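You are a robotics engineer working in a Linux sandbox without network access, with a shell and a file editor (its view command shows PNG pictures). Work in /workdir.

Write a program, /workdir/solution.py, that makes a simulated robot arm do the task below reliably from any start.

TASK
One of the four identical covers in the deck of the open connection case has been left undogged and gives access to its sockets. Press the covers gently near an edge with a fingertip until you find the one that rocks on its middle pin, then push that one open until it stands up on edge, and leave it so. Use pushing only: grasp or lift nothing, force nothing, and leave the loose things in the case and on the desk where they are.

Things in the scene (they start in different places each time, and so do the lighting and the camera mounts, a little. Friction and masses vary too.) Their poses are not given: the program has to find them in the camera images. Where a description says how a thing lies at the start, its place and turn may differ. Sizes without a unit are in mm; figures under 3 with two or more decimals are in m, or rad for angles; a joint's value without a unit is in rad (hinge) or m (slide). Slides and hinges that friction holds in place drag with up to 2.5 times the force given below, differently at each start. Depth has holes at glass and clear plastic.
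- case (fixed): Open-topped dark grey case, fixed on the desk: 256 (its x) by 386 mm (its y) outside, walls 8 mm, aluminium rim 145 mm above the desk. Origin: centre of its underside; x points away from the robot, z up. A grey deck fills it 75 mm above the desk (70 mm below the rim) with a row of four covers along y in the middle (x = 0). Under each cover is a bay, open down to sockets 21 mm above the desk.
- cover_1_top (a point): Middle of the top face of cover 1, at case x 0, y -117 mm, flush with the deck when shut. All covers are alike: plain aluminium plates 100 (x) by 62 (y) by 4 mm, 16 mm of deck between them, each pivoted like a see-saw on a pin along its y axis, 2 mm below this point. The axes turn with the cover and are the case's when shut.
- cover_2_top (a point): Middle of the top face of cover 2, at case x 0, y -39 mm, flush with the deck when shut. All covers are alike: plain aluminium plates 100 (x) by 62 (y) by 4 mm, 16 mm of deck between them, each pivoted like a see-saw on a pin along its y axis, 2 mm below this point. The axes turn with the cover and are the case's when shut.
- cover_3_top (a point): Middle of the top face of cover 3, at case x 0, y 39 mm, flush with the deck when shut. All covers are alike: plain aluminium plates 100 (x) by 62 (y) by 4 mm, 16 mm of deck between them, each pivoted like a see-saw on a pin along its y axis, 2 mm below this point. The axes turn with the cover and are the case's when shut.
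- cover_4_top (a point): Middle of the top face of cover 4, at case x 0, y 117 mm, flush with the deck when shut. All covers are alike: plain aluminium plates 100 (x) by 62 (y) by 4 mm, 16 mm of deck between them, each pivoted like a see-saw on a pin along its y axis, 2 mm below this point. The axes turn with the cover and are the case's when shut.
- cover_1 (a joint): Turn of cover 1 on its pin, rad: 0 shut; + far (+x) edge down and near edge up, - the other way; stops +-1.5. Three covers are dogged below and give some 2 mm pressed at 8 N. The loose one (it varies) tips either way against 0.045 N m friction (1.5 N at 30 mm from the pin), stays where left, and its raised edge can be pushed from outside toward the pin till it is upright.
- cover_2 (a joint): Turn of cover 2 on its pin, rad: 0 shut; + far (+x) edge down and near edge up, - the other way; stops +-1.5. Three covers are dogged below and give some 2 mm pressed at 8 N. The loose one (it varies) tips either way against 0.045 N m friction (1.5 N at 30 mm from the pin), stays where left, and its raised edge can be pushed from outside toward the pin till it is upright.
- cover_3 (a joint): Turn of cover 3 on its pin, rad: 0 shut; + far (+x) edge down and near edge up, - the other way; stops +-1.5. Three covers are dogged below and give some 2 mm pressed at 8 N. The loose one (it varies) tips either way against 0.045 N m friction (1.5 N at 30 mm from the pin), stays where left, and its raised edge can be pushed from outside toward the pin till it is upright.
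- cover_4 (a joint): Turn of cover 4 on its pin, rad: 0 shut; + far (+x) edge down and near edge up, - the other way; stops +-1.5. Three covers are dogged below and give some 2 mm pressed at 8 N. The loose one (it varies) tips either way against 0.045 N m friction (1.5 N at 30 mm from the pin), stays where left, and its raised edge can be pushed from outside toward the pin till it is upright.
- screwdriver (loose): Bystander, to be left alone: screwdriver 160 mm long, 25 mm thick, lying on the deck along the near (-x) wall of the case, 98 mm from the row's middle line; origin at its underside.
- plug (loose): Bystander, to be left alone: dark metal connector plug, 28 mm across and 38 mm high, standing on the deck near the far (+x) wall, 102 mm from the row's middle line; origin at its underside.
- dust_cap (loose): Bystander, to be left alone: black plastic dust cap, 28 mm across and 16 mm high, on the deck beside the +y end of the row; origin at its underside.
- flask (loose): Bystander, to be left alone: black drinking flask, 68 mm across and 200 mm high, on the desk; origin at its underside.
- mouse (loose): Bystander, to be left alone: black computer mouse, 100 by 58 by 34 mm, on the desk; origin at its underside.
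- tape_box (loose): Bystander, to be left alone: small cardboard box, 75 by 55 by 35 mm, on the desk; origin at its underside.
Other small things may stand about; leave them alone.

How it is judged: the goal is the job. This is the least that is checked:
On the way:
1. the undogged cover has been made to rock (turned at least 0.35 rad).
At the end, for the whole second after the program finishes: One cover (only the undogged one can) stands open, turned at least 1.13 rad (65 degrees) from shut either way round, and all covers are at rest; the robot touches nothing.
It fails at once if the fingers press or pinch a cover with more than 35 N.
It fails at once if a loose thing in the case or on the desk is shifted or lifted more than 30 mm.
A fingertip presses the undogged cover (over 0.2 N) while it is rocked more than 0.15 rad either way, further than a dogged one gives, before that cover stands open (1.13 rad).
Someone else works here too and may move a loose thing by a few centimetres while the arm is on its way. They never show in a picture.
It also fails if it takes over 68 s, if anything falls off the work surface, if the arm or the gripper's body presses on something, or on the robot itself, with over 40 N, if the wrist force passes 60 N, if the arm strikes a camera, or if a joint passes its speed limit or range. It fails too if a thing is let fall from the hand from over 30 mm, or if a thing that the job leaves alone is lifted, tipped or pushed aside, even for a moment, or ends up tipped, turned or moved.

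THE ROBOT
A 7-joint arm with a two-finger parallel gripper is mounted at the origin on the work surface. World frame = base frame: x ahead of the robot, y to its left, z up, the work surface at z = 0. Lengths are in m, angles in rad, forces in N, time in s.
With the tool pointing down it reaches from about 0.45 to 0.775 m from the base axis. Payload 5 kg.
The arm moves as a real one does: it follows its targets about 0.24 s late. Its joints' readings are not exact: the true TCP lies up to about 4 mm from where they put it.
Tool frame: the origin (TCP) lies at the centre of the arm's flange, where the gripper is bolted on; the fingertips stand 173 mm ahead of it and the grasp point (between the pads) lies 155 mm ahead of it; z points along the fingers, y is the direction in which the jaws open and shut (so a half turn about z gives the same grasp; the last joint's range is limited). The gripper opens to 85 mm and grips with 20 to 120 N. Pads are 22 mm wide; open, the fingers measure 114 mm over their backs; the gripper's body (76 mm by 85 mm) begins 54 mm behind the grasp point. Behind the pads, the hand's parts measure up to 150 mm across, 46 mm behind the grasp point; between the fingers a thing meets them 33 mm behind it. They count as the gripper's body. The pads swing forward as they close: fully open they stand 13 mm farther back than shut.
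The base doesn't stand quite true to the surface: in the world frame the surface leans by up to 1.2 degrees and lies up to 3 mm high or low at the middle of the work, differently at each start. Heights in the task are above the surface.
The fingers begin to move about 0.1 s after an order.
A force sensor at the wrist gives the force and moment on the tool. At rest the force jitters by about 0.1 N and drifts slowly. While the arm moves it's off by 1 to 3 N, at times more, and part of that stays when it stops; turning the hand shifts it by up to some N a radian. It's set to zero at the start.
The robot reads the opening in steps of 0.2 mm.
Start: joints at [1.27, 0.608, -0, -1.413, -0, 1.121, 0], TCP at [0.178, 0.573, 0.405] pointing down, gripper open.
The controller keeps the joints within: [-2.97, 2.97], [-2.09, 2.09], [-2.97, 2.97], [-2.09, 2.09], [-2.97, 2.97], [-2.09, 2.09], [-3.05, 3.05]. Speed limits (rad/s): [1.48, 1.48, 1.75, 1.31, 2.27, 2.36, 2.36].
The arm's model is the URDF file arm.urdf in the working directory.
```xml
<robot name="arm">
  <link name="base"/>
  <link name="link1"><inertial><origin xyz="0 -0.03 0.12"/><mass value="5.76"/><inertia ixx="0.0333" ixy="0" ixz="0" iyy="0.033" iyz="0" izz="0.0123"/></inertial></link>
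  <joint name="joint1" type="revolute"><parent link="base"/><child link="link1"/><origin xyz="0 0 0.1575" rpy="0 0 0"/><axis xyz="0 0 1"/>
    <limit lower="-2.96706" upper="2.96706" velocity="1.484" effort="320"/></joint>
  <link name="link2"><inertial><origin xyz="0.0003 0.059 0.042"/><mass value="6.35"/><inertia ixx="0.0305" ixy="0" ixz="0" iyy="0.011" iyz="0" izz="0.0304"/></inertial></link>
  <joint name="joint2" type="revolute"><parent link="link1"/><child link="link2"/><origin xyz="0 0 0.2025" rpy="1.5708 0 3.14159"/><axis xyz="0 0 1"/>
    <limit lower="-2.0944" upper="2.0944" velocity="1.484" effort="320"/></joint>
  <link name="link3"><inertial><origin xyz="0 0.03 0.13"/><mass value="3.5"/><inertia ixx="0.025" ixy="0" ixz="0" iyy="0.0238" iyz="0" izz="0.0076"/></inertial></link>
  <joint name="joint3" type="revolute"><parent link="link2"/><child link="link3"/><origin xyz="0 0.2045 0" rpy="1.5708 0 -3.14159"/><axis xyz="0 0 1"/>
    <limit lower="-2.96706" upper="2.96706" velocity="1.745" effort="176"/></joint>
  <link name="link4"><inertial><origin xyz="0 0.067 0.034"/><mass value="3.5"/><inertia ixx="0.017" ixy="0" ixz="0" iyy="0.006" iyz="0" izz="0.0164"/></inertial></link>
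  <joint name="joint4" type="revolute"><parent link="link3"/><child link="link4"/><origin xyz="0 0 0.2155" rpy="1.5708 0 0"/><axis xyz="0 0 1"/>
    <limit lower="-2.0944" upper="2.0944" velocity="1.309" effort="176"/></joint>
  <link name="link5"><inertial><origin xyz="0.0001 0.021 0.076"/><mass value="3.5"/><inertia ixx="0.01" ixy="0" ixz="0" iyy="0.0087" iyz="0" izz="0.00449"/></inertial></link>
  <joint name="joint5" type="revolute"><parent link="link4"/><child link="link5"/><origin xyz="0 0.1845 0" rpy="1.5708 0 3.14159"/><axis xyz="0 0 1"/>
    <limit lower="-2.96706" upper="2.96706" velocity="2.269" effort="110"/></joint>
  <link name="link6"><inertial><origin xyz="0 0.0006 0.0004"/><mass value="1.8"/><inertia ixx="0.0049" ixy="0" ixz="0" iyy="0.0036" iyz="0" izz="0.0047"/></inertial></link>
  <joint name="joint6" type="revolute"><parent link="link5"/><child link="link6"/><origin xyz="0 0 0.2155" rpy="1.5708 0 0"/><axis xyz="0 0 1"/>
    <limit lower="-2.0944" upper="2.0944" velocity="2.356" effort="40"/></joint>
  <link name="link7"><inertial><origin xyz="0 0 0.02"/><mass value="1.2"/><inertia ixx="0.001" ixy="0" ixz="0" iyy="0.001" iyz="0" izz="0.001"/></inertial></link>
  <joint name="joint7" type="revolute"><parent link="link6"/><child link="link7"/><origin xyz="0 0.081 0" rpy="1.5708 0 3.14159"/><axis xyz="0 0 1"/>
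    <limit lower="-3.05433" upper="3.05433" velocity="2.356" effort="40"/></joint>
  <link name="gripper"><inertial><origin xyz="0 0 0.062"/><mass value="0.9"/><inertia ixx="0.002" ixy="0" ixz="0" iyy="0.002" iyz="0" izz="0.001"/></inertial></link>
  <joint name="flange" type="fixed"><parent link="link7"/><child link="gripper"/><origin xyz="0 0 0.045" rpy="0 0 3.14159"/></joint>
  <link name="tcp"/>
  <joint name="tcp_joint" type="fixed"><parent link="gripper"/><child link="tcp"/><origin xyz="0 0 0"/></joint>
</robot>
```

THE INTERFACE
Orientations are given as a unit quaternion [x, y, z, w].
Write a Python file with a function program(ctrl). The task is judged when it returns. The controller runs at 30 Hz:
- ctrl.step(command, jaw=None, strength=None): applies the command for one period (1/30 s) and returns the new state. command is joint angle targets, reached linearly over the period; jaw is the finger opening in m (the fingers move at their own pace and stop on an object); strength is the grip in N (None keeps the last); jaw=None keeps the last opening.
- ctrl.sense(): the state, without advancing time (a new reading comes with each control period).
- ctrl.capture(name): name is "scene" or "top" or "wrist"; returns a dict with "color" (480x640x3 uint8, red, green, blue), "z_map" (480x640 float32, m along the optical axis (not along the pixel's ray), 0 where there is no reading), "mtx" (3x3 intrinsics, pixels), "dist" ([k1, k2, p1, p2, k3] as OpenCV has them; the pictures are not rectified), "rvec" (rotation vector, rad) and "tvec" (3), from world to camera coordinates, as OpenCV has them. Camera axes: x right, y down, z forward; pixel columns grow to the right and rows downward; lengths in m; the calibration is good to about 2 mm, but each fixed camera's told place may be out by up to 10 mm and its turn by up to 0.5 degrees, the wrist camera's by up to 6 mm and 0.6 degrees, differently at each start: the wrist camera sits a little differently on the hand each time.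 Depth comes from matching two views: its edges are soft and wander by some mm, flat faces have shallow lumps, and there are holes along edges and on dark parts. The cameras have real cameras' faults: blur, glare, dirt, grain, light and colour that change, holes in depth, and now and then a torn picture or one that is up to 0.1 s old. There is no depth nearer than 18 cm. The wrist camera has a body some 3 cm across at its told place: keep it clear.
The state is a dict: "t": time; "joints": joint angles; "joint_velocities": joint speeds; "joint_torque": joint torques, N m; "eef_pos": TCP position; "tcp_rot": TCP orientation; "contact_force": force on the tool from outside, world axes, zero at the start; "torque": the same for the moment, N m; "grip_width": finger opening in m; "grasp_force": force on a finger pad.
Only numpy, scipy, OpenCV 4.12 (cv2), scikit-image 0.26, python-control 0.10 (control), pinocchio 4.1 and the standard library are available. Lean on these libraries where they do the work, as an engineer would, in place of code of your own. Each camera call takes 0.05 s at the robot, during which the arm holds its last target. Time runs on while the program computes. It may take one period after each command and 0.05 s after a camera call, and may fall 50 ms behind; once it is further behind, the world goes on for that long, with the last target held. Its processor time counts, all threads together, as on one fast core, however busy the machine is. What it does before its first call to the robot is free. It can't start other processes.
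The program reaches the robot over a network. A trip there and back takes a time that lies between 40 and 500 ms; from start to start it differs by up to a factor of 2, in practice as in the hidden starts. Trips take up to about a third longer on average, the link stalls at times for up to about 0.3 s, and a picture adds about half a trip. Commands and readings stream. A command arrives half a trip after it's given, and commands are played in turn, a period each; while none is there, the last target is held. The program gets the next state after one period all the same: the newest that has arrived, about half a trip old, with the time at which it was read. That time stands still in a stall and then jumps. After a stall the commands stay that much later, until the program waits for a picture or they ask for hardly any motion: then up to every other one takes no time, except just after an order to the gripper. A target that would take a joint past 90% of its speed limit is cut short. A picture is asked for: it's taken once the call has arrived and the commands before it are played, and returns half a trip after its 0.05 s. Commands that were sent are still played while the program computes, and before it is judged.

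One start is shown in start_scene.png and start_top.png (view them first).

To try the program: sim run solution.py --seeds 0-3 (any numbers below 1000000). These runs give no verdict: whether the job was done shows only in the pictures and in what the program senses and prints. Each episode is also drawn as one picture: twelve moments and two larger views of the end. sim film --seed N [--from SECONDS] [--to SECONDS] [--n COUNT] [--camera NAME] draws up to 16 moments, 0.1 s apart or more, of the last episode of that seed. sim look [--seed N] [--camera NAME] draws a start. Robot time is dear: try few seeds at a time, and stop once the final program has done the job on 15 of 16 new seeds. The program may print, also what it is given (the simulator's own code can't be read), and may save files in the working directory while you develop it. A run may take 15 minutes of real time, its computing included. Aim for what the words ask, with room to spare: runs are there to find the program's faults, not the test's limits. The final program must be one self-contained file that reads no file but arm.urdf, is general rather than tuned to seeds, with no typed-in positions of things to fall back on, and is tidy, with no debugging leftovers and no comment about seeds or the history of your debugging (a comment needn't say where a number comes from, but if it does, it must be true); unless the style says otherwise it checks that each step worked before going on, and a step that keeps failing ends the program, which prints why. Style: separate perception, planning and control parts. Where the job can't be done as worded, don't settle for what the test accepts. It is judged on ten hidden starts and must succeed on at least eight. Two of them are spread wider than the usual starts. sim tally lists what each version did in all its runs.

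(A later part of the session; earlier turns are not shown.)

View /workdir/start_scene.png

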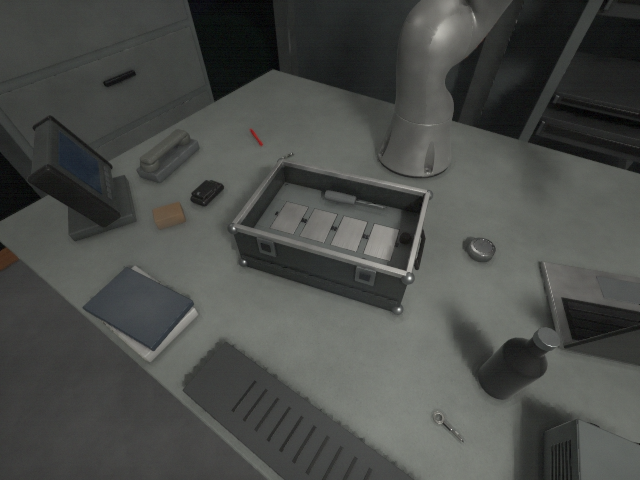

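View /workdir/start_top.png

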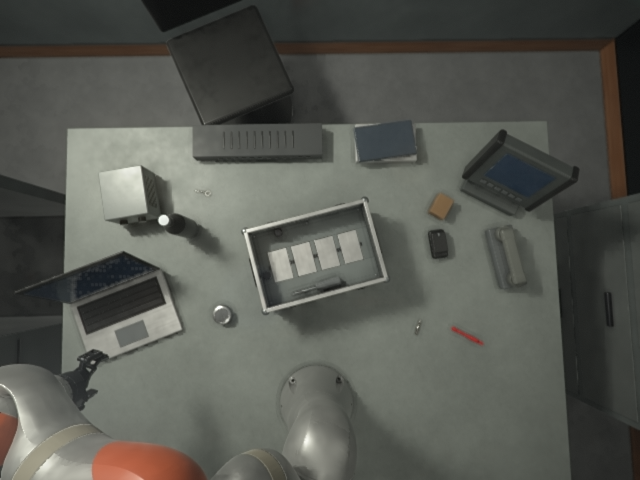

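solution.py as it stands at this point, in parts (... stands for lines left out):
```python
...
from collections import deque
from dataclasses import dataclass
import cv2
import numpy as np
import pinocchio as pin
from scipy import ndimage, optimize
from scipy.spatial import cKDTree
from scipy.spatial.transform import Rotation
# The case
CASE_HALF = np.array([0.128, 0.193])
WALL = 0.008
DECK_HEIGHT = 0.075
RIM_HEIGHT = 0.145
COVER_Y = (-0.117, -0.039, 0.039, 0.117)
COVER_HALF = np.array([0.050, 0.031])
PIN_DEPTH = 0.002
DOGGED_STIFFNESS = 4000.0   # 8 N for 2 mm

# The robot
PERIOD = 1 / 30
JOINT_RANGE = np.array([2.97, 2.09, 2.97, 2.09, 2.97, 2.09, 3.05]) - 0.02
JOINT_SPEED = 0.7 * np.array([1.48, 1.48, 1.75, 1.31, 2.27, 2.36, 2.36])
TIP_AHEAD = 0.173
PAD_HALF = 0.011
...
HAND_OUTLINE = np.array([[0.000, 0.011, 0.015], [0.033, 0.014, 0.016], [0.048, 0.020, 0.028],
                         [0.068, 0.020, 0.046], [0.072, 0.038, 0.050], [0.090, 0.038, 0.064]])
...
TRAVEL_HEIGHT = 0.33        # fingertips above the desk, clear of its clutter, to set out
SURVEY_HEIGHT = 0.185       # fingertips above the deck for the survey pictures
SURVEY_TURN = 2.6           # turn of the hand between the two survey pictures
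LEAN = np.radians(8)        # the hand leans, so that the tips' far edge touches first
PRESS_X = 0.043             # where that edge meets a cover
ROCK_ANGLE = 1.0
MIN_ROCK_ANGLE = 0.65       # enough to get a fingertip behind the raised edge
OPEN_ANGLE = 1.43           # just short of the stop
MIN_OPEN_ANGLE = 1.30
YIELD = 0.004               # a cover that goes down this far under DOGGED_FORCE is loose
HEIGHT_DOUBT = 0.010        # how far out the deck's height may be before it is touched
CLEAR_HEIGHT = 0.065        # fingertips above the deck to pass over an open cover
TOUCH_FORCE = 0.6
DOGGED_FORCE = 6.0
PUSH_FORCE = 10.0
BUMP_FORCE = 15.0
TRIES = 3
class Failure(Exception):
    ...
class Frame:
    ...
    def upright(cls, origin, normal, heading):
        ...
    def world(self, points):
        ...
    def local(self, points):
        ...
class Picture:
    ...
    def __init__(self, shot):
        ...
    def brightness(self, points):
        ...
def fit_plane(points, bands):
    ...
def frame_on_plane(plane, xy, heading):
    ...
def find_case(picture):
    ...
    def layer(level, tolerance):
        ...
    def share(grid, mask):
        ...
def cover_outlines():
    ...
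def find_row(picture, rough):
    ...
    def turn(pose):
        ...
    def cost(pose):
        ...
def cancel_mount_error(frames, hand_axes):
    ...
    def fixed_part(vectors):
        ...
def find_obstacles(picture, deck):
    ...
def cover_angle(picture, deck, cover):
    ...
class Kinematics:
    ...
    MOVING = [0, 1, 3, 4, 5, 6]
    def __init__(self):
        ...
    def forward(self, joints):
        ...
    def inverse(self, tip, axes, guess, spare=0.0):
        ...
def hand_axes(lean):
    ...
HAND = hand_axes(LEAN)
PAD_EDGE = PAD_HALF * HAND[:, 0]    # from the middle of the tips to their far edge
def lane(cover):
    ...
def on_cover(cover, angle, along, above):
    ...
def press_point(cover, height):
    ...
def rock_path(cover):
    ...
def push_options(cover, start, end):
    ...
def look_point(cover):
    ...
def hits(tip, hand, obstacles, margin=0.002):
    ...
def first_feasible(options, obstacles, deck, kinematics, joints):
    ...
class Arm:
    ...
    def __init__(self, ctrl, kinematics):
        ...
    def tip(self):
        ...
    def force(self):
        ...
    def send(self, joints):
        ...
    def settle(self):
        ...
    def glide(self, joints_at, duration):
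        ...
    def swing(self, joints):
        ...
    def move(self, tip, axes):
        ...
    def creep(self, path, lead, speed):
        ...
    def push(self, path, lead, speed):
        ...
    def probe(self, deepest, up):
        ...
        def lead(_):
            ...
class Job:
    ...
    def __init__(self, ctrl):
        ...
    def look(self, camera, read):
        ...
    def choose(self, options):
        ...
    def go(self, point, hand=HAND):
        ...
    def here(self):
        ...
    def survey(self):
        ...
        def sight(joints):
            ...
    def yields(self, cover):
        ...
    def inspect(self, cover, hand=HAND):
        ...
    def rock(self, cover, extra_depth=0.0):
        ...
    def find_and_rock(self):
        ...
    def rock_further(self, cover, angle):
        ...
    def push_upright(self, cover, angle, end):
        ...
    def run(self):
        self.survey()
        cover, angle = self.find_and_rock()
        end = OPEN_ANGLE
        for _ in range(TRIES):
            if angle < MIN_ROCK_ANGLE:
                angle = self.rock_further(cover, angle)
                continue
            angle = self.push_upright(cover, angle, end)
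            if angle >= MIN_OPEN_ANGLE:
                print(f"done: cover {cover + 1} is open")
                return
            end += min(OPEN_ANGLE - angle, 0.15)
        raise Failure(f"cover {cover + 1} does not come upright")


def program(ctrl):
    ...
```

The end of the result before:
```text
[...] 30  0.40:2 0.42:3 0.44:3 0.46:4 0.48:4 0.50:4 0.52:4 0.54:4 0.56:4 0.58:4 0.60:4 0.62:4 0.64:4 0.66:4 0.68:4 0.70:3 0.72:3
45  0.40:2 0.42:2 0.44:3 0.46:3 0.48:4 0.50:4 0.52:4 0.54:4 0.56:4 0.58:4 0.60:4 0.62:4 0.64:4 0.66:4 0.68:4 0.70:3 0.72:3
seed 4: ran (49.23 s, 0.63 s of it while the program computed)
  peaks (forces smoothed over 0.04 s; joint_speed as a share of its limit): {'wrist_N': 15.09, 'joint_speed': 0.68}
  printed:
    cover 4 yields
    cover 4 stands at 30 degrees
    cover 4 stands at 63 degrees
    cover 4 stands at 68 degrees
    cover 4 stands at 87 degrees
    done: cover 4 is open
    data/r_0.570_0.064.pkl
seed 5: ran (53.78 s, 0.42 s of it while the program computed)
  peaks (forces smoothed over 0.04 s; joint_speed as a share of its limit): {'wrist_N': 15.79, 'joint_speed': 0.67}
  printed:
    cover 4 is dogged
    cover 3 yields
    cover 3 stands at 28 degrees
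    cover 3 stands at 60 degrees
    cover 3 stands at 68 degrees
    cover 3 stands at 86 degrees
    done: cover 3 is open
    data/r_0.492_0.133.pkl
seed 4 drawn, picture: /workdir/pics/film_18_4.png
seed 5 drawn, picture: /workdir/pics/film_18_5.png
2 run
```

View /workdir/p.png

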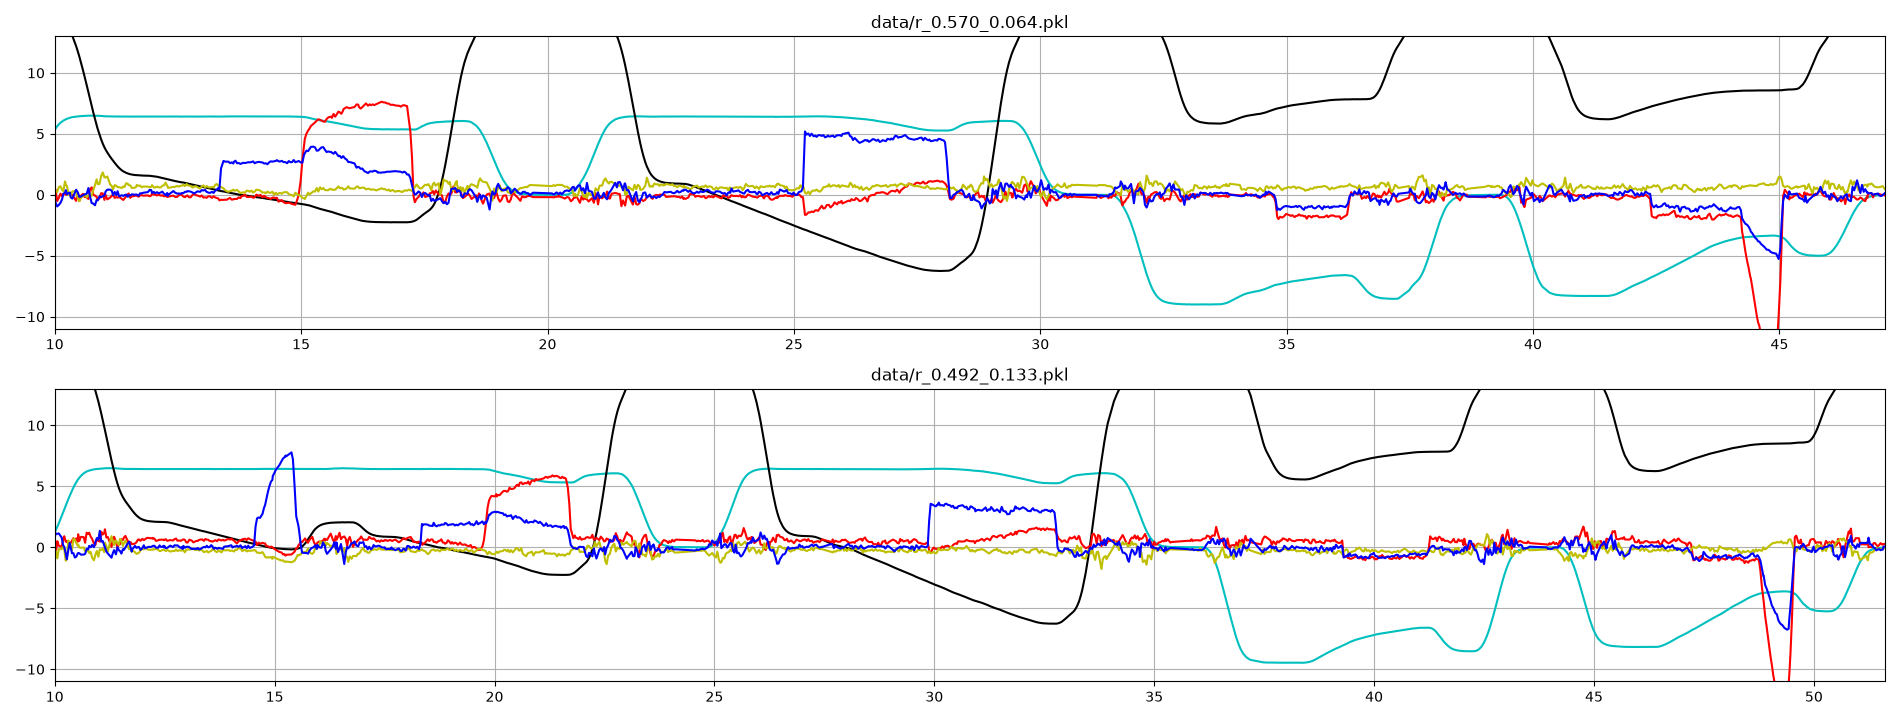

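```bash
cd /workdir; python - <<'E'
s=open('solution.py').read()
def rep(a,b):
    global s
    assert s.count(a)==1,a
    s=s.replace(a,b)
rep("end += min(OPEN_ANGLE - angle, 0.15)","end = STOP_ANGLE")
rep("PIN_DEPTH = 0.002\n","PIN_DEPTH = 0.002\nSTOP_ANGLE = 1.5\n")
open('solution.py','w').write(s)
E
sed -n '15,62p;255,600p' solution.py; awk 'length>105' solution.py; sim run solution.py --seeds 100-103
```

```text
import pinocchio as pin
from scipy import ndimage, optimize
from scipy.spatial import cKDTree
from scipy.spatial.transform import Rotation

# The case
CASE_HALF = np.array([0.128, 0.193])
WALL = 0.008
DECK_HEIGHT = 0.075
RIM_HEIGHT = 0.145
COVER_Y = (-0.117, -0.039, 0.039, 0.117)
COVER_HALF = np.array([0.050, 0.031])
PIN_DEPTH = 0.002
STOP_ANGLE = 1.5
DOGGED_STIFFNESS = 4000.0   # 8 N for 2 mm

# The robot
PERIOD = 1 / 30
JOINT_RANGE = np.array([2.97, 2.09, 2.97, 2.09, 2.97, 2.09, 3.05]) - 0.02
JOINT_SPEED = 0.7 * np.array([1.48, 1.48, 1.75, 1.31, 2.27, 2.36, 2.36])
TIP_AHEAD = 0.173
PAD_HALF = 0.011
# Rough outline of the shut hand: height above the tips, half size in tool x and y.
HAND_OUTLINE = np.array([[0.000, 0.011, 0.015], [0.033, 0.014, 0.016], [0.048, 0.020, 0.028],
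                         [0.068, 0.020, 0.046], [0.072, 0.038, 0.050], [0.090, 0.038, 0.064]])

# The motions
TRAVEL_HEIGHT = 0.33        # fingertips above the desk, clear of its clutter, to set out
SURVEY_HEIGHT = 0.185       # fingertips above the deck for the survey pictures
SURVEY_TURN = 2.6           # turn of the hand between the two survey pictures
LEAN = np.radians(8)        # the hand leans, so that the tips' far edge touches first
PRESS_X = 0.043             # where that edge meets a cover
ROCK_ANGLE = 1.0
MIN_ROCK_ANGLE = 0.65       # enough to get a fingertip behind the raised edge
OPEN_ANGLE = 1.43           # just short of the stop
MIN_OPEN_ANGLE = 1.30
YIELD = 0.004               # a cover that goes down this far under DOGGED_FORCE is loose
HEIGHT_DOUBT = 0.010        # how far out the deck's height may be before it is touched
CLEAR_HEIGHT = 0.065        # fingertips above the deck to pass over an open cover
TOUCH_FORCE = 0.6
DOGGED_FORCE = 6.0
PUSH_FORCE = 10.0
BUMP_FORCE = 15.0
TRIES = 3


class Failure(Exception):
    """A step did not work; the message says why."""
        self.model = pin.buildModelFromUrdf("arm.urdf")
        self.data = self.model.createData()
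        self.tcp = self.model.getFrameId("tcp")

    def forward(self, joints):
        pin.framesForwardKinematics(self.model, self.data, np.asarray(joints, float))
        pose = self.data.oMf[self.tcp]
        return pose.translation + TIP_AHEAD * pose.rotation[:, 2], pose.rotation.copy()

    def inverse(self, tip, axes, guess, spare=0.0):
        """Joints for a pose, with some of each joint's range to spare."""
        joints = np.array(guess, float)
        flange = tip - TIP_AHEAD * axes[:, 2]
        for _ in range(60):
            jacobian = pin.computeFrameJacobian(
                self.model, self.data, joints, self.tcp, pin.LOCAL_WORLD_ALIGNED)[:, self.MOVING]
            pose = pin.updateFramePlacement(self.model, self.data, self.tcp)
            error = np.r_[flange - pose.translation, pin.log3(axes @ pose.rotation.T)]
            if np.abs(error).max() < 1e-6 and (np.abs(joints) < JOINT_RANGE - spare).all():
                return joints
            step = np.linalg.solve(jacobian.T @ jacobian + 1e-6 * np.eye(6), jacobian.T @ error)
            joints[self.MOVING] += step / max(1, np.abs(step).max() / 0.4)
        raise Failure(f"the point {np.round(tip, 3)} is out of reach")


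def hand_axes(lean):
    """Tool axes in the deck frame: fingers down, jaws along the row, wrist leaning to +x."""
    return Rotation.from_euler("YX", [lean, np.pi]).as_matrix()


HAND = hand_axes(LEAN)
PAD_EDGE = PAD_HALF * HAND[:, 0]    # from the middle of the tips to their far edge


def lane(cover):
    """The y at which a cover is worked: a little inward, away from the end walls."""
    return 0.95 * COVER_Y[cover]


def on_cover(cover, angle, along, above):
    """A point of a turned cover, given by its x and z from the pin when shut."""
    c, s = np.cos(angle), np.sin(angle)
    return np.array([along * c + above * s, lane(cover), above * c - along * s - PIN_DEPTH])


def press_point(cover, height):
    """Fingertip place with the tips' far edge at a height over the spot to press."""
    return np.array([PRESS_X, lane(cover), height]) - PAD_EDGE


def rock_path(cover):
    """The tips' near edge rides down with the cover's far half, slipping a little outward."""
    spots = PRESS_X - 2 * PAD_HALF + np.linspace(0, 0.004, 12)
    return np.array([on_cover(cover, angle, spot, PIN_DEPTH) + PAD_EDGE
                     for angle, spot in zip(np.linspace(LEAN, ROCK_ANGLE, 12), spots)])


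def push_options(cover, start, end):
    """Ways (hand axes, path) to take the raised edge along its arc with the fingers' side.

    In the first the fingers meet the edge rising, and rise a little faster than it does,
    so that friction helps. The others come in level and higher, to pass over a loose
    thing, or lean further, to reach a cover close to the base.
    """
    angles = np.linspace(start, end, 12)
    edge = np.array([on_cover(cover, angle, -COVER_HALF[0], -PIN_DEPTH) for angle in angles])
    for hand in (HAND, hand_axes(2 * LEAN)):
        for overlap, rise in ((0.011, 0.005), (0.008, 0)):
            arc = edge - PAD_HALF * hand[:, 0] + np.outer(np.linspace(overlap, 0.008, 12), hand[:, 2])
            yield hand, np.vstack([arc[0] - (0.007, 0, rise), arc])


def look_point(cover):
    """From here the wrist camera sees a cover's raised half past the fingers."""
    return np.array([0.0, COVER_Y[cover] - 0.05 * np.sign(COVER_Y[cover]), 0.115])


def hits(tip, hand, obstacles, margin=0.002):
    """Whether the hand's outline comes within the margin of an obstacle point."""
    heights, half_x, half_y = HAND_OUTLINE.T
    x, y, z = ((obstacles - tip) @ hand).T
    return np.any((-z > -margin) & (np.abs(x) < np.interp(-z, heights, half_x) + margin)
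                  & (np.abs(y) < np.interp(-z, heights, half_y) + margin))


def first_feasible(options, obstacles, deck, kinematics, joints):
    """The first of the options (hand axes, path) that is in reach and off the loose things."""
    for hand, path in options:
        try:
            for tip in path:
                kinematics.inverse(deck.world(tip), deck.axes @ hand, joints, spare=0.03)
                if hits(tip, hand, obstacles):
                    raise Failure("a loose thing lies in the hand's way")
            return hand, path
        except Failure as failure:
            last = failure
    raise last


# --------------------------------------------------------------------- control

class Arm:
    """Moves the shut hand, and watches the wrist force as it goes."""

    def __init__(self, ctrl, kinematics):
        self.ctrl, self.kin = ctrl, kinematics
        self.state = ctrl.sense()
        self.target = np.array(self.state["joints"], float)
        self.force_zero = np.zeros(3)
        self.trail = deque(maxlen=30)

    @property
    def tip(self):
        """Where the fingertips were at the last reading."""
        return self.kin.forward(self.state["joints"])[0]

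    @property
    def force(self):
        return np.asarray(self.state["contact_force"]) - self.force_zero

    def send(self, joints):
        self.target = joints
        self.trail.append(joints)
        self.state = self.ctrl.step(joints, jaw=0.0, strength=20)

    def settle(self):
        """Wait until the arm has reached its target, then zero the force."""
        forces = []
        for _ in range(90):
            self.send(self.target)
            forces.append(self.state["contact_force"])
            if len(forces) >= 5 and np.abs(self.state["joints"] - self.target).max() < 6e-4:
                self.force_zero = np.mean(forces[-4:], axis=0)
                return
        raise Failure("the arm does not reach its target")

    def glide(self, joints_at, duration):
        """Run through joints_at(0..1) smoothly in free space; go back at a bump."""
        count = int(np.ceil(duration / PERIOD))
        limit = BUMP_FORCE + np.linalg.norm(self.force)
        for share in (1 - np.cos(np.pi * np.arange(1, count + 1) / count)) / 2:
            self.send(joints_at(share))
            if np.linalg.norm(self.force) > limit:
                for joints in list(reversed(self.trail)):
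                    self.send(joints)
                raise Failure("the hand bumped into something")

    def swing(self, joints):
        """Move in joint space."""
        start, change = self.target, joints - self.target
        duration = max(0.3, np.pi / 2 * np.max(np.abs(change) / JOINT_SPEED))
        self.glide(lambda share: start + share * change, duration)

    def move(self, tip, axes):
        """Move the fingertips in a straight line while the hand turns to the given axes."""
        start, start_axes = self.kin.forward(self.target)
        turn = pin.log3(axes @ start_axes.T)
        self.glide(lambda share: self.kin.inverse(
            start + share * (tip - start), pin.exp3(share * turn) @ start_axes, self.target),
            max(0.16 + 2.4 * np.sqrt(np.linalg.norm(tip - start)), 5 * np.linalg.norm(turn)))

    def creep(self, path, lead, speed):
        """Feel along a path; yields each period, so that the caller can stop it.

        Readings come late, so the target is kept within lead(distance left) of the last
        known place. That bounds the force of an unforeseen contact, also in a stall.
        """
        start, axes = self.kin.forward(self.target)
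        path = np.vstack([start, path])
        marks = np.r_[0, np.cumsum(np.linalg.norm(np.diff(path, axis=0), axis=1))]
        along = np.linspace(0, marks[-1], int(marks[-1] / 5e-5) + 2)
        points = np.column_stack([np.interp(along, marks, column) for column in path.T])
        sent = 0.0
        for _ in range(int(15 / PERIOD)):
            reached = along[np.argmin(np.linalg.norm(points - self.tip, axis=1))]
            if along[-1] - reached < 0.0006:
                return
            sent = max(sent, min(sent + speed * PERIOD, reached + lead(along[-1] - reached)))
            goal = np.array([np.interp(sent, marks, column) for column in path.T])
            self.send(self.kin.inverse(goal, axes, self.target))
            yield
        raise Failure("the fingertips make no headway")

    def push(self, path, lead, speed):
        """Follow a path in contact, to its end or until the force reaches PUSH_FORCE."""
        for _ in self.creep(path, lead, speed):
            if np.linalg.norm(self.force) > PUSH_FORCE:
                return

    def probe(self, deepest, up):
        """Press down gently. Returns whether the thing yields, and where it was met."""
        met, recent = self.tip, []

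        def lead(_):
            return max(0.0005, (DOGGED_FORCE + 3 - self.force @ up) / DOGGED_STIFFNESS)

        for _ in self.creep([deepest], lead, 0.006):
            recent = recent[-2:] + [self.force @ up]
            if np.median(recent) < TOUCH_FORCE:
                met = self.tip
            if min(recent[-2:]) > DOGGED_FORCE:
                return False, met
            if (met - self.tip) @ up > YIELD:
                return True, met
        return True, None


# ------------------------------------------------------------------------ task

class Job:
    """The steps of the task, each with its check."""

    def __init__(self, ctrl):
        self.ctrl = ctrl
        self.kin = Kinematics()
        self.arm = Arm(ctrl, self.kin)
        self.deck = None            # deck frame for the fingertips
        self.seen_deck = None       # the same as the wrist camera sees it while working
        self.obstacles = None
        self.height_doubt = HEIGHT_DOUBT

    def look(self, camera, read):
        """Read something from a picture; take another if it is no good."""
        for _ in range(TRIES):
            try:
                return read(Picture(self.ctrl.capture(camera)))
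            except Failure as failure:
                last = failure
        raise last

    def choose(self, options):
        return first_feasible(options, self.obstacles, self.deck, self.kin, self.arm.target)

    def go(self, point, hand=HAND):
        self.arm.move(self.deck.world(point), self.deck.axes @ hand)

    def here(self):
        return self.deck.local(self.kin.forward(self.arm.target)[0])

    def survey(self):
        """Find the case, then sight the covers with the hand turned two ways."""
        rough = self.look("top", find_case)
        tip, axes = self.kin.forward(self.arm.target)
        self.arm.move(np.array([tip[0], tip[1], max(tip[2], TRAVEL_HEIGHT)]), axes)
        facing = np.r_[np.arctan2(rough.origin[1], rough.origin[0]), self.arm.target[1:]]
        square = self.kin.inverse(rough.world([0, 0, SURVEY_HEIGHT]),
                                  rough.axes @ hand_axes(0), facing)
        turned = square.copy()
        turned[6] -= np.copysign(SURVEY_TURN, square[6])

        def sight(joints):
            self.arm.swing(joints)
            self.arm.settle()
            picture, frame = self.look("wrist", lambda p: (p, find_row(p, rough)))
            return frame, self.kin.forward(joints)[1], find_obstacles(picture, frame)

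        for attempt in range(2):
            frames, hands, obstacles = zip(sight(turned), sight(square))
            try:
                self.deck = cancel_mount_error(frames, hands)
                break
            except Failure:
                if attempt:
                    raise
        self.seen_deck, self.obstacles = frames[1], np.vstack(obstacles)
        if self.arm.state["grip_width"] > 0.004:
            raise Failure("the fingers did not shut")
        self.go(press_point(2, RIM_HEIGHT - DECK_HEIGHT))

    def yields(self, cover):
        """Press a cover near its far edge; the touch also corrects the deck's height."""
        above = press_point(cover, self.height_doubt)
        deepest = press_point(cover, -self.height_doubt - YIELD)
        self.choose([(HAND, [above, deepest])])
        self.go(above + (0, 0, 0.006))
        self.go(above)
        self.arm.settle()
        loose, met = self.arm.probe(self.deck.world(deepest), self.deck.axes[:, 2])
        if met is not None:
            rise = self.deck.local(met)[2] - press_point(cover, 0)[2]
            self.deck.origin = self.deck.world([0, 0, rise])
            self.height_doubt = 0.003
        if not loose:
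            self.go(press_point(cover, 0.009))
        print(f"cover {cover + 1} {'yields' if loose else 'is dogged'}")
        return loose

    def inspect(self, cover, hand=HAND):
        """Rise clear of the cover, then measure its turn and note the loose things."""
        self.go([*self.here()[:2], CLEAR_HEIGHT], hand)
        self.go(look_point(cover))
        self.arm.settle()
        angle, self.obstacles = self.look("wrist", lambda p: (
            cover_angle(p, self.seen_deck, cover), find_obstacles(p, self.seen_deck)))
        print(f"cover {cover + 1} stands at {np.degrees(angle):.0f} degrees")
        return angle

    def rock(self, cover, extra_depth=0.0):
        """Tip the cover under the fingers half open; returns its turn."""
        path = rock_path(cover) - (0, 0, extra_depth)
        _, path = self.choose([(HAND, path[path[:, 2] < self.here()[2]])])
        self.arm.push(self.deck.world(path), lambda _: 0.004, 0.010)
        self.go(self.here() + (0.004, 0, 0.006))
        return self.inspect(cover)

    def find_and_rock(self):
        """Try the covers in turn; returns the one that rocks, and its turn."""
        for cover in (3, 2, 1, 0, 3, 2, 1, 0):
            if self.yields(cover):
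                angle = self.rock(cover)
                if angle > 0.2:
                    return cover, angle
                self.height_doubt = HEIGHT_DOUBT
        raise Failure("none of the covers rocks")

    def rock_further(self, cover, angle):
        """Press a cover again that has not come up far enough."""
        shortfall = (ROCK_ANGLE - angle) * (PRESS_X - 2 * PAD_HALF)
        self.go(press_point(cover, CLEAR_HEIGHT))
        self.go(press_point(cover, 0.003))
        self.arm.settle()
        return self.rock(cover, min(shortfall, 0.008))

    def push_upright(self, cover, angle, end):
        """Push the raised edge toward the pin; returns the cover's turn."""
        hand, path = self.choose(push_options(cover, angle, end))
        self.go([*path[0, :2], CLEAR_HEIGHT], hand)
        self.go(path[0], hand)
        self.arm.settle()
        # The lead shrinks toward the end, where the cover may meet its stop.
        self.arm.push(self.deck.world(path[1:]), lambda left: np.clip(left / 2, 0.002, 0.006), 0.015)
        self.go(self.here() - (0.010, 0, 0), hand)
        return self.inspect(cover, hand)

    def run(self):
        self.survey()
        cover, angle = self.find_and_rock()
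        end = OPEN_ANGLE
        for _ in range(TRIES):
            if angle < MIN_ROCK_ANGLE:
                angle = self.rock_further(cover, angle)
                continue
            angle = self.push_upright(cover, angle, end)
            if angle >= MIN_OPEN_ANGLE:
                print(f"done: cover {cover + 1} is open")
                return
seed 100: ran (40.05 s, 0.43 s of it while the program computed)
  peaks (forces smoothed over 0.04 s; joint_speed as a share of its limit): {'wrist_N': 7.74, 'joint_speed': 0.68}
  printed:
    cover 4 is dogged
    cover 3 is dogged
    cover 2 yields
    cover 2 stands at 53 degrees
    cover 2 stands at 82 degrees
    done: cover 2 is open
seed 101: ran (47.76 s, 0.57 s of it while the program computed)
  peaks (forces smoothed over 0.04 s; joint_speed as a share of its limit): {'wrist_N': 7.91, 'joint_speed': 0.68}
  printed:
    cover 4 is dogged
    cover 3 is dogged
    cover 2 is dogged
    cover 1 yields
    cover 1 stands at 51 degrees
    cover 1 stands at 83 degrees
    done: cover 1 is open
seed 102: ran (40.71 s, 0.5 s of it while the program computed)
  peaks (forces smoothed over 0.04 s; joint_speed as a share of its limit): {'wrist_N': 7.69, 'joint_speed': 0.68}
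  printed:
    cover 4 is dogged
    cover 3 is dogged
    cover 2 yields
    cover 2 stands at 49 degrees
    cover 2 stands at 81 degrees
    done: cover 2 is open
seed 103: ran (50.38 s, 0.42 s of it while the program computed)
  peaks (forces smoothed over 0.04 s; joint_speed as a share of its limit): {'wrist_N': 8.06, 'joint_speed': 0.68}
  printed:
    cover 4 is dogged
    cover 3 is dogged
    cover 2 is dogged
    cover 1 yields
    cover 1 stands at 52 degrees
    cover 1 stands at 83 degrees
    done: cover 1 is open
seed 100 drawn, picture: /workdir/pics/film_22_100.png
seed 101 drawn, picture: /workdir/pics/film_22_101.png
seed 102 drawn, picture: /workdir/pics/film_22_102.png
seed 103 drawn, picture: /workdir/pics/film_22_103.png
4 run
```

```bash
cd /workdir; for r in 104-107 108-111 112-115; do sim run solution.py --seeds $r | grep -v "dogged\|printed\|drawn" | sed 's/(forces.*limit)//'; done; python -c "
import cv2,glob,numpy as np
im=[cv2.resize(cv2.imread(glob.glob(f'pics/film_*_{s}.png')[0])[675:,:600],(480,360)) for s in range(100,116)]
cv2.imwrite('m.png',np.vstack([np.hstack(im[i:i+4]) for i in range(0,16,4)]))
im=[]
for s in range(100,116):
    f=cv2.imread(glob.glob(f'pics/film_*_{s}.png')[0]); im.append(np.hstack([f[:225,:300],f[450:675,900:]]))
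cv2.imwrite('p.png',np.vstack([np.hstack(im[i:i+3]+[0*im[0]]*(3-len(im[i:i+3]))) for i in range(0,16,3)]))"; sim tally
```

View /workdir/m.png

View /workdir/p.png

```text
seed 104: ran (39.31 s, 0.39 s of it while the program computed)
  peaks : {'wrist_N': 7.59, 'joint_speed': 0.68}
    cover 3 yields
    cover 3 stands at 53 degrees
    cover 3 stands at 82 degrees
    done: cover 3 is open
seed 105: ran (35.84 s, 0.42 s of it while the program computed)
  peaks : {'wrist_N': 7.39, 'joint_speed': 0.68}
    cover 3 yields
    cover 3 stands at 53 degrees
    cover 3 stands at 82 degrees
    done: cover 3 is open
seed 106: ran (38.33 s, 0.43 s of it while the program computed)
  peaks : {'wrist_N': 7.72, 'joint_speed': 0.68}
    cover 3 yields
    cover 3 stands at 51 degrees
    cover 3 stands at 83 degrees
    done: cover 3 is open
seed 107: ran (43.97 s, 0.5 s of it while the program computed)
  peaks : {'wrist_N': 7.72, 'joint_speed': 0.68}
    cover 2 yields
    cover 2 stands at 52 degrees
    cover 2 stands at 82 degrees
    done: cover 2 is open
4 run
seed 108: ran (46.19 s, 0.49 s of it while the program computed)
  peaks : {'wrist_N': 8.18, 'joint_speed': 0.68}
    cover 1 yields
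    cover 1 stands at 54 degrees
    cover 1 stands at 81 degrees
    done: cover 1 is open
seed 109: ran (47.2 s, 0.47 s of it while the program computed)
  peaks : {'wrist_N': 7.7, 'joint_speed': 0.68}
    cover 1 yields
    cover 1 stands at 52 degrees
    cover 1 stands at 82 degrees
    done: cover 1 is open
seed 110: ran (46.95 s, 0.41 s of it while the program computed)
  peaks : {'wrist_N': 7.92, 'joint_speed': 0.68}
    cover 2 yields
    cover 2 stands at 51 degrees
    cover 2 stands at 82 degrees
    done: cover 2 is open
seed 111: ran (38.42 s, 0.43 s of it while the program computed)
  peaks : {'wrist_N': 7.65, 'joint_speed': 0.68}
    cover 3 yields
    cover 3 stands at 52 degrees
    cover 3 stands at 81 degrees
    done: cover 3 is open
4 run
seed 112: ran (46.86 s, 0.46 s of it while the program computed)
  peaks : {'wrist_N': 7.84, 'joint_speed': 0.68}
    cover 1 yields
    cover 1 stands at 51 degrees
    cover 1 stands at 82 degrees
    done: cover 1 is open
seed 113: ran (34.95 s, 0.41 s of it while the program computed)
  peaks : {'wrist_N': 3.81, 'joint_speed': 0.67}
    cover 4 yields
    cover 4 stands at 53 degrees
    cover 4 stands at 82 degrees
    done: cover 4 is open
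seed 114: ran (39.73 s, 0.53 s of it while the program computed)
  peaks : {'wrist_N': 7.7, 'joint_speed': 0.68}
    cover 3 yields
    cover 3 stands at 51 degrees
    cover 3 stands at 81 degrees
    done: cover 3 is open
seed 115: ran (40.18 s, 0.52 s of it while the program computed)
  peaks : {'wrist_N': 7.7, 'joint_speed': 0.68}
    cover 2 yields
    cover 2 stands at 47 degrees
    cover 2 stands at 79 degrees
    done: cover 2 is open
4 run
version 1, grab.py: 4 runs, on seeds 1-4; peak wrist force 0 N, highest fall 0 mm, largest shift of a thing to be left alone 0 mm
version 2, grab2.py: 3 runs, on seeds 1-2,6; peak wrist force 1 N, highest fall 0 mm, largest shift of a thing to be left alone 0 mm
version 3, dev.py: 5 runs, on seeds 1-5; peak wrist force 8 N, highest fall 0 mm, largest shift of a thing to be left alone 0 mm
version 4, dev.py: 4 runs, on seeds 6-9; peak wrist force 8 N, highest fall 0 mm, largest shift of a thing to be left alone 0 mm
version 5, dev.py: 2 runs, on seeds 4-5; peak wrist force 16 N, highest fall 0 mm, largest shift of a thing to be left alone 0 mm
version 6, solution.py as it stands: 16 runs, on seeds 100-115; peak wrist force 8 N, highest fall 0 mm, largest shift of a thing to be left alone 0 mm
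```

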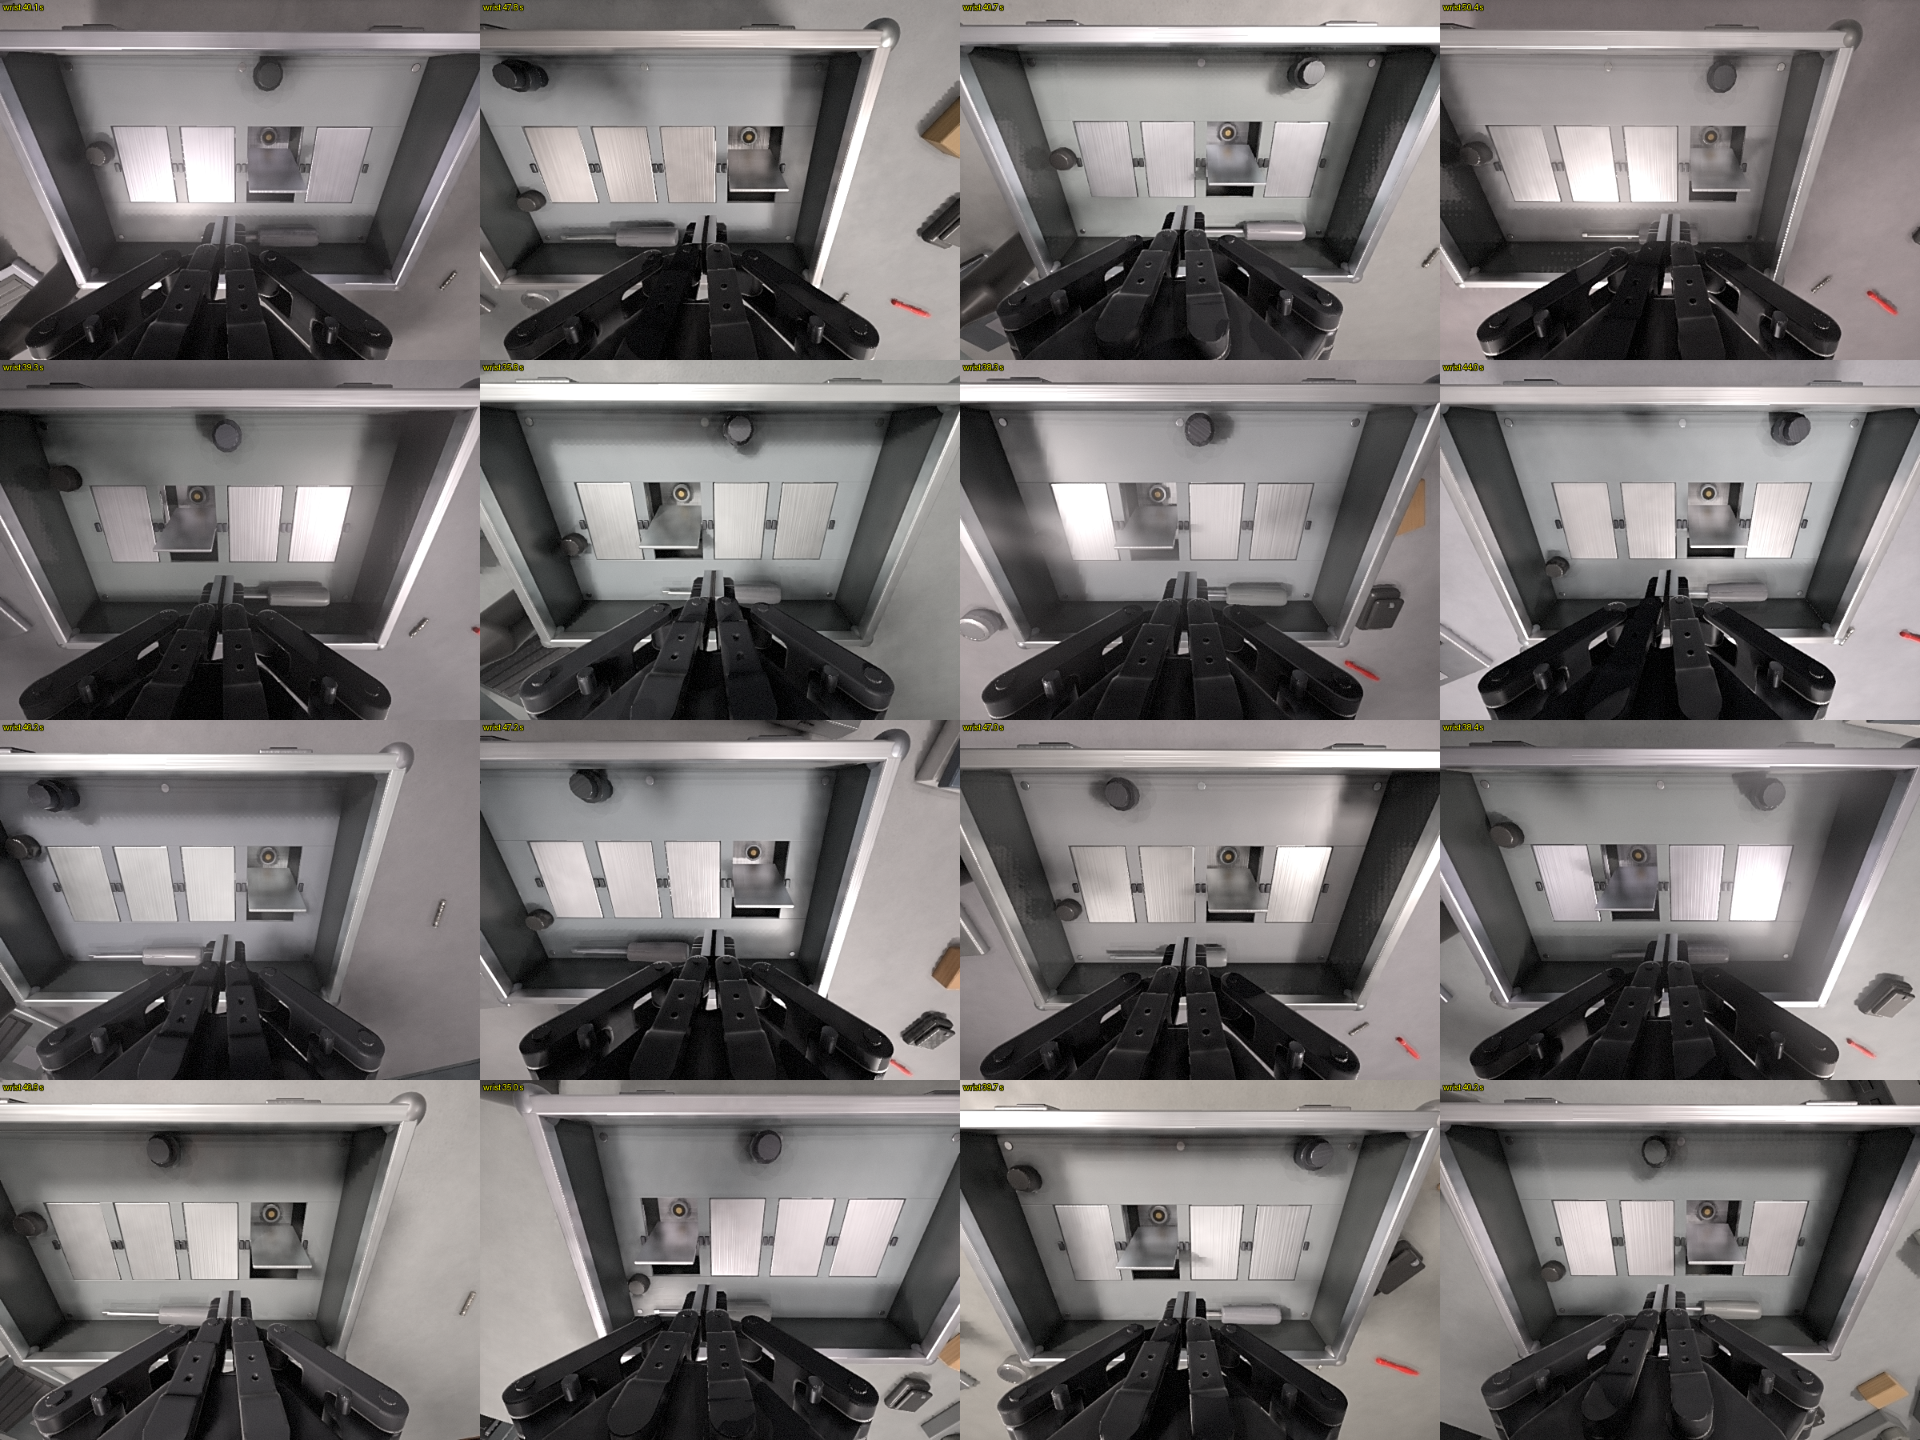

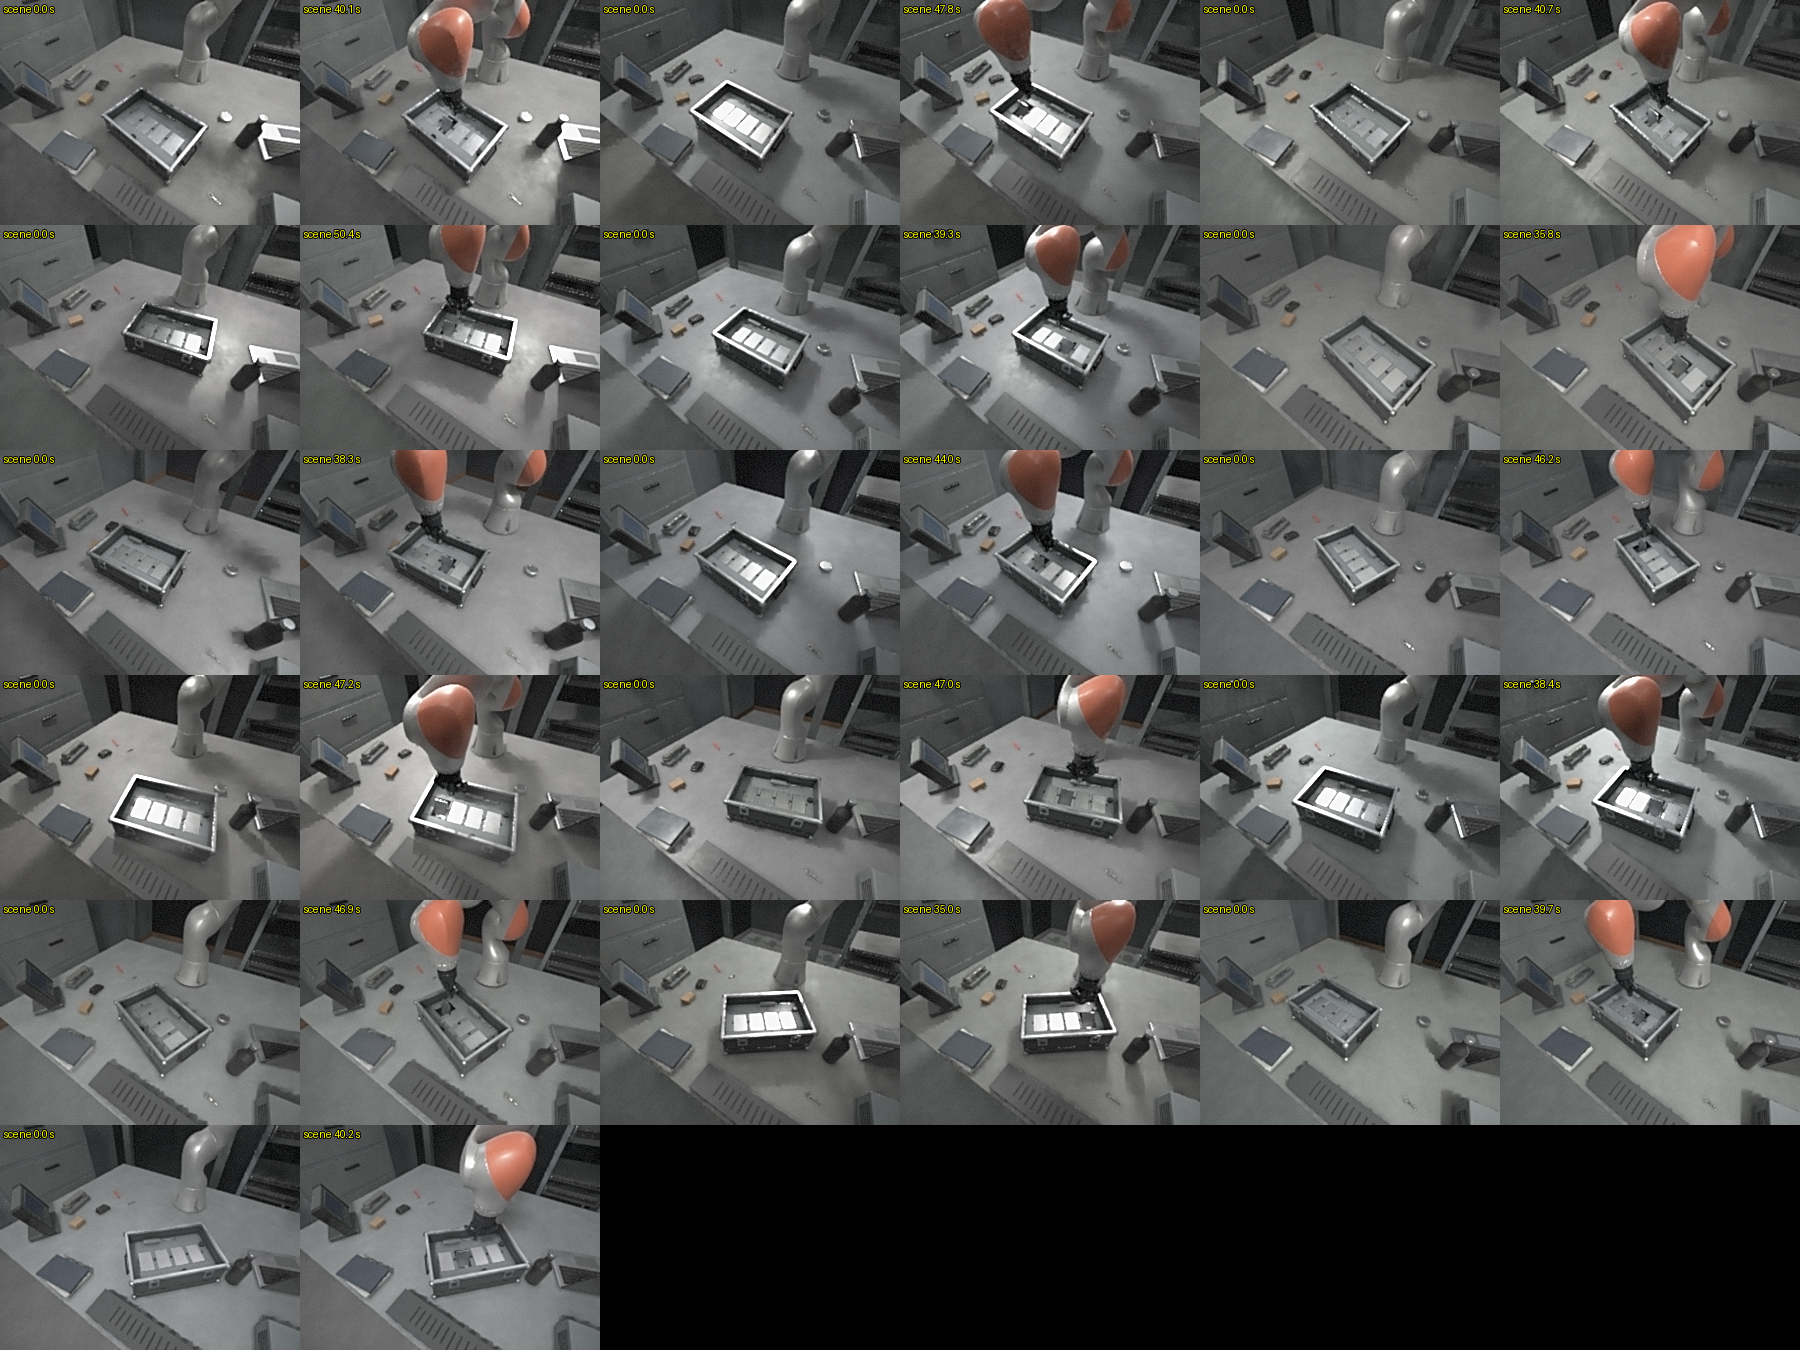

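```bash
cd /workdir; rm -rf base.py dev.py grab.py grab2.py pl.py reach.py sc.py t.py v.py wrap.txt l.txt m.png p.png data __pycache__; ls; sim tally | tail -1
```

```text
arm.urdf
pics
solution.py
start_scene.png
start_top.png
version 6, solution.py as it stands: 16 runs, on seeds 100-115; peak wrist force 8 N, highest fall 0 mm, largest shift of a thing to be left alone 0 mm
```

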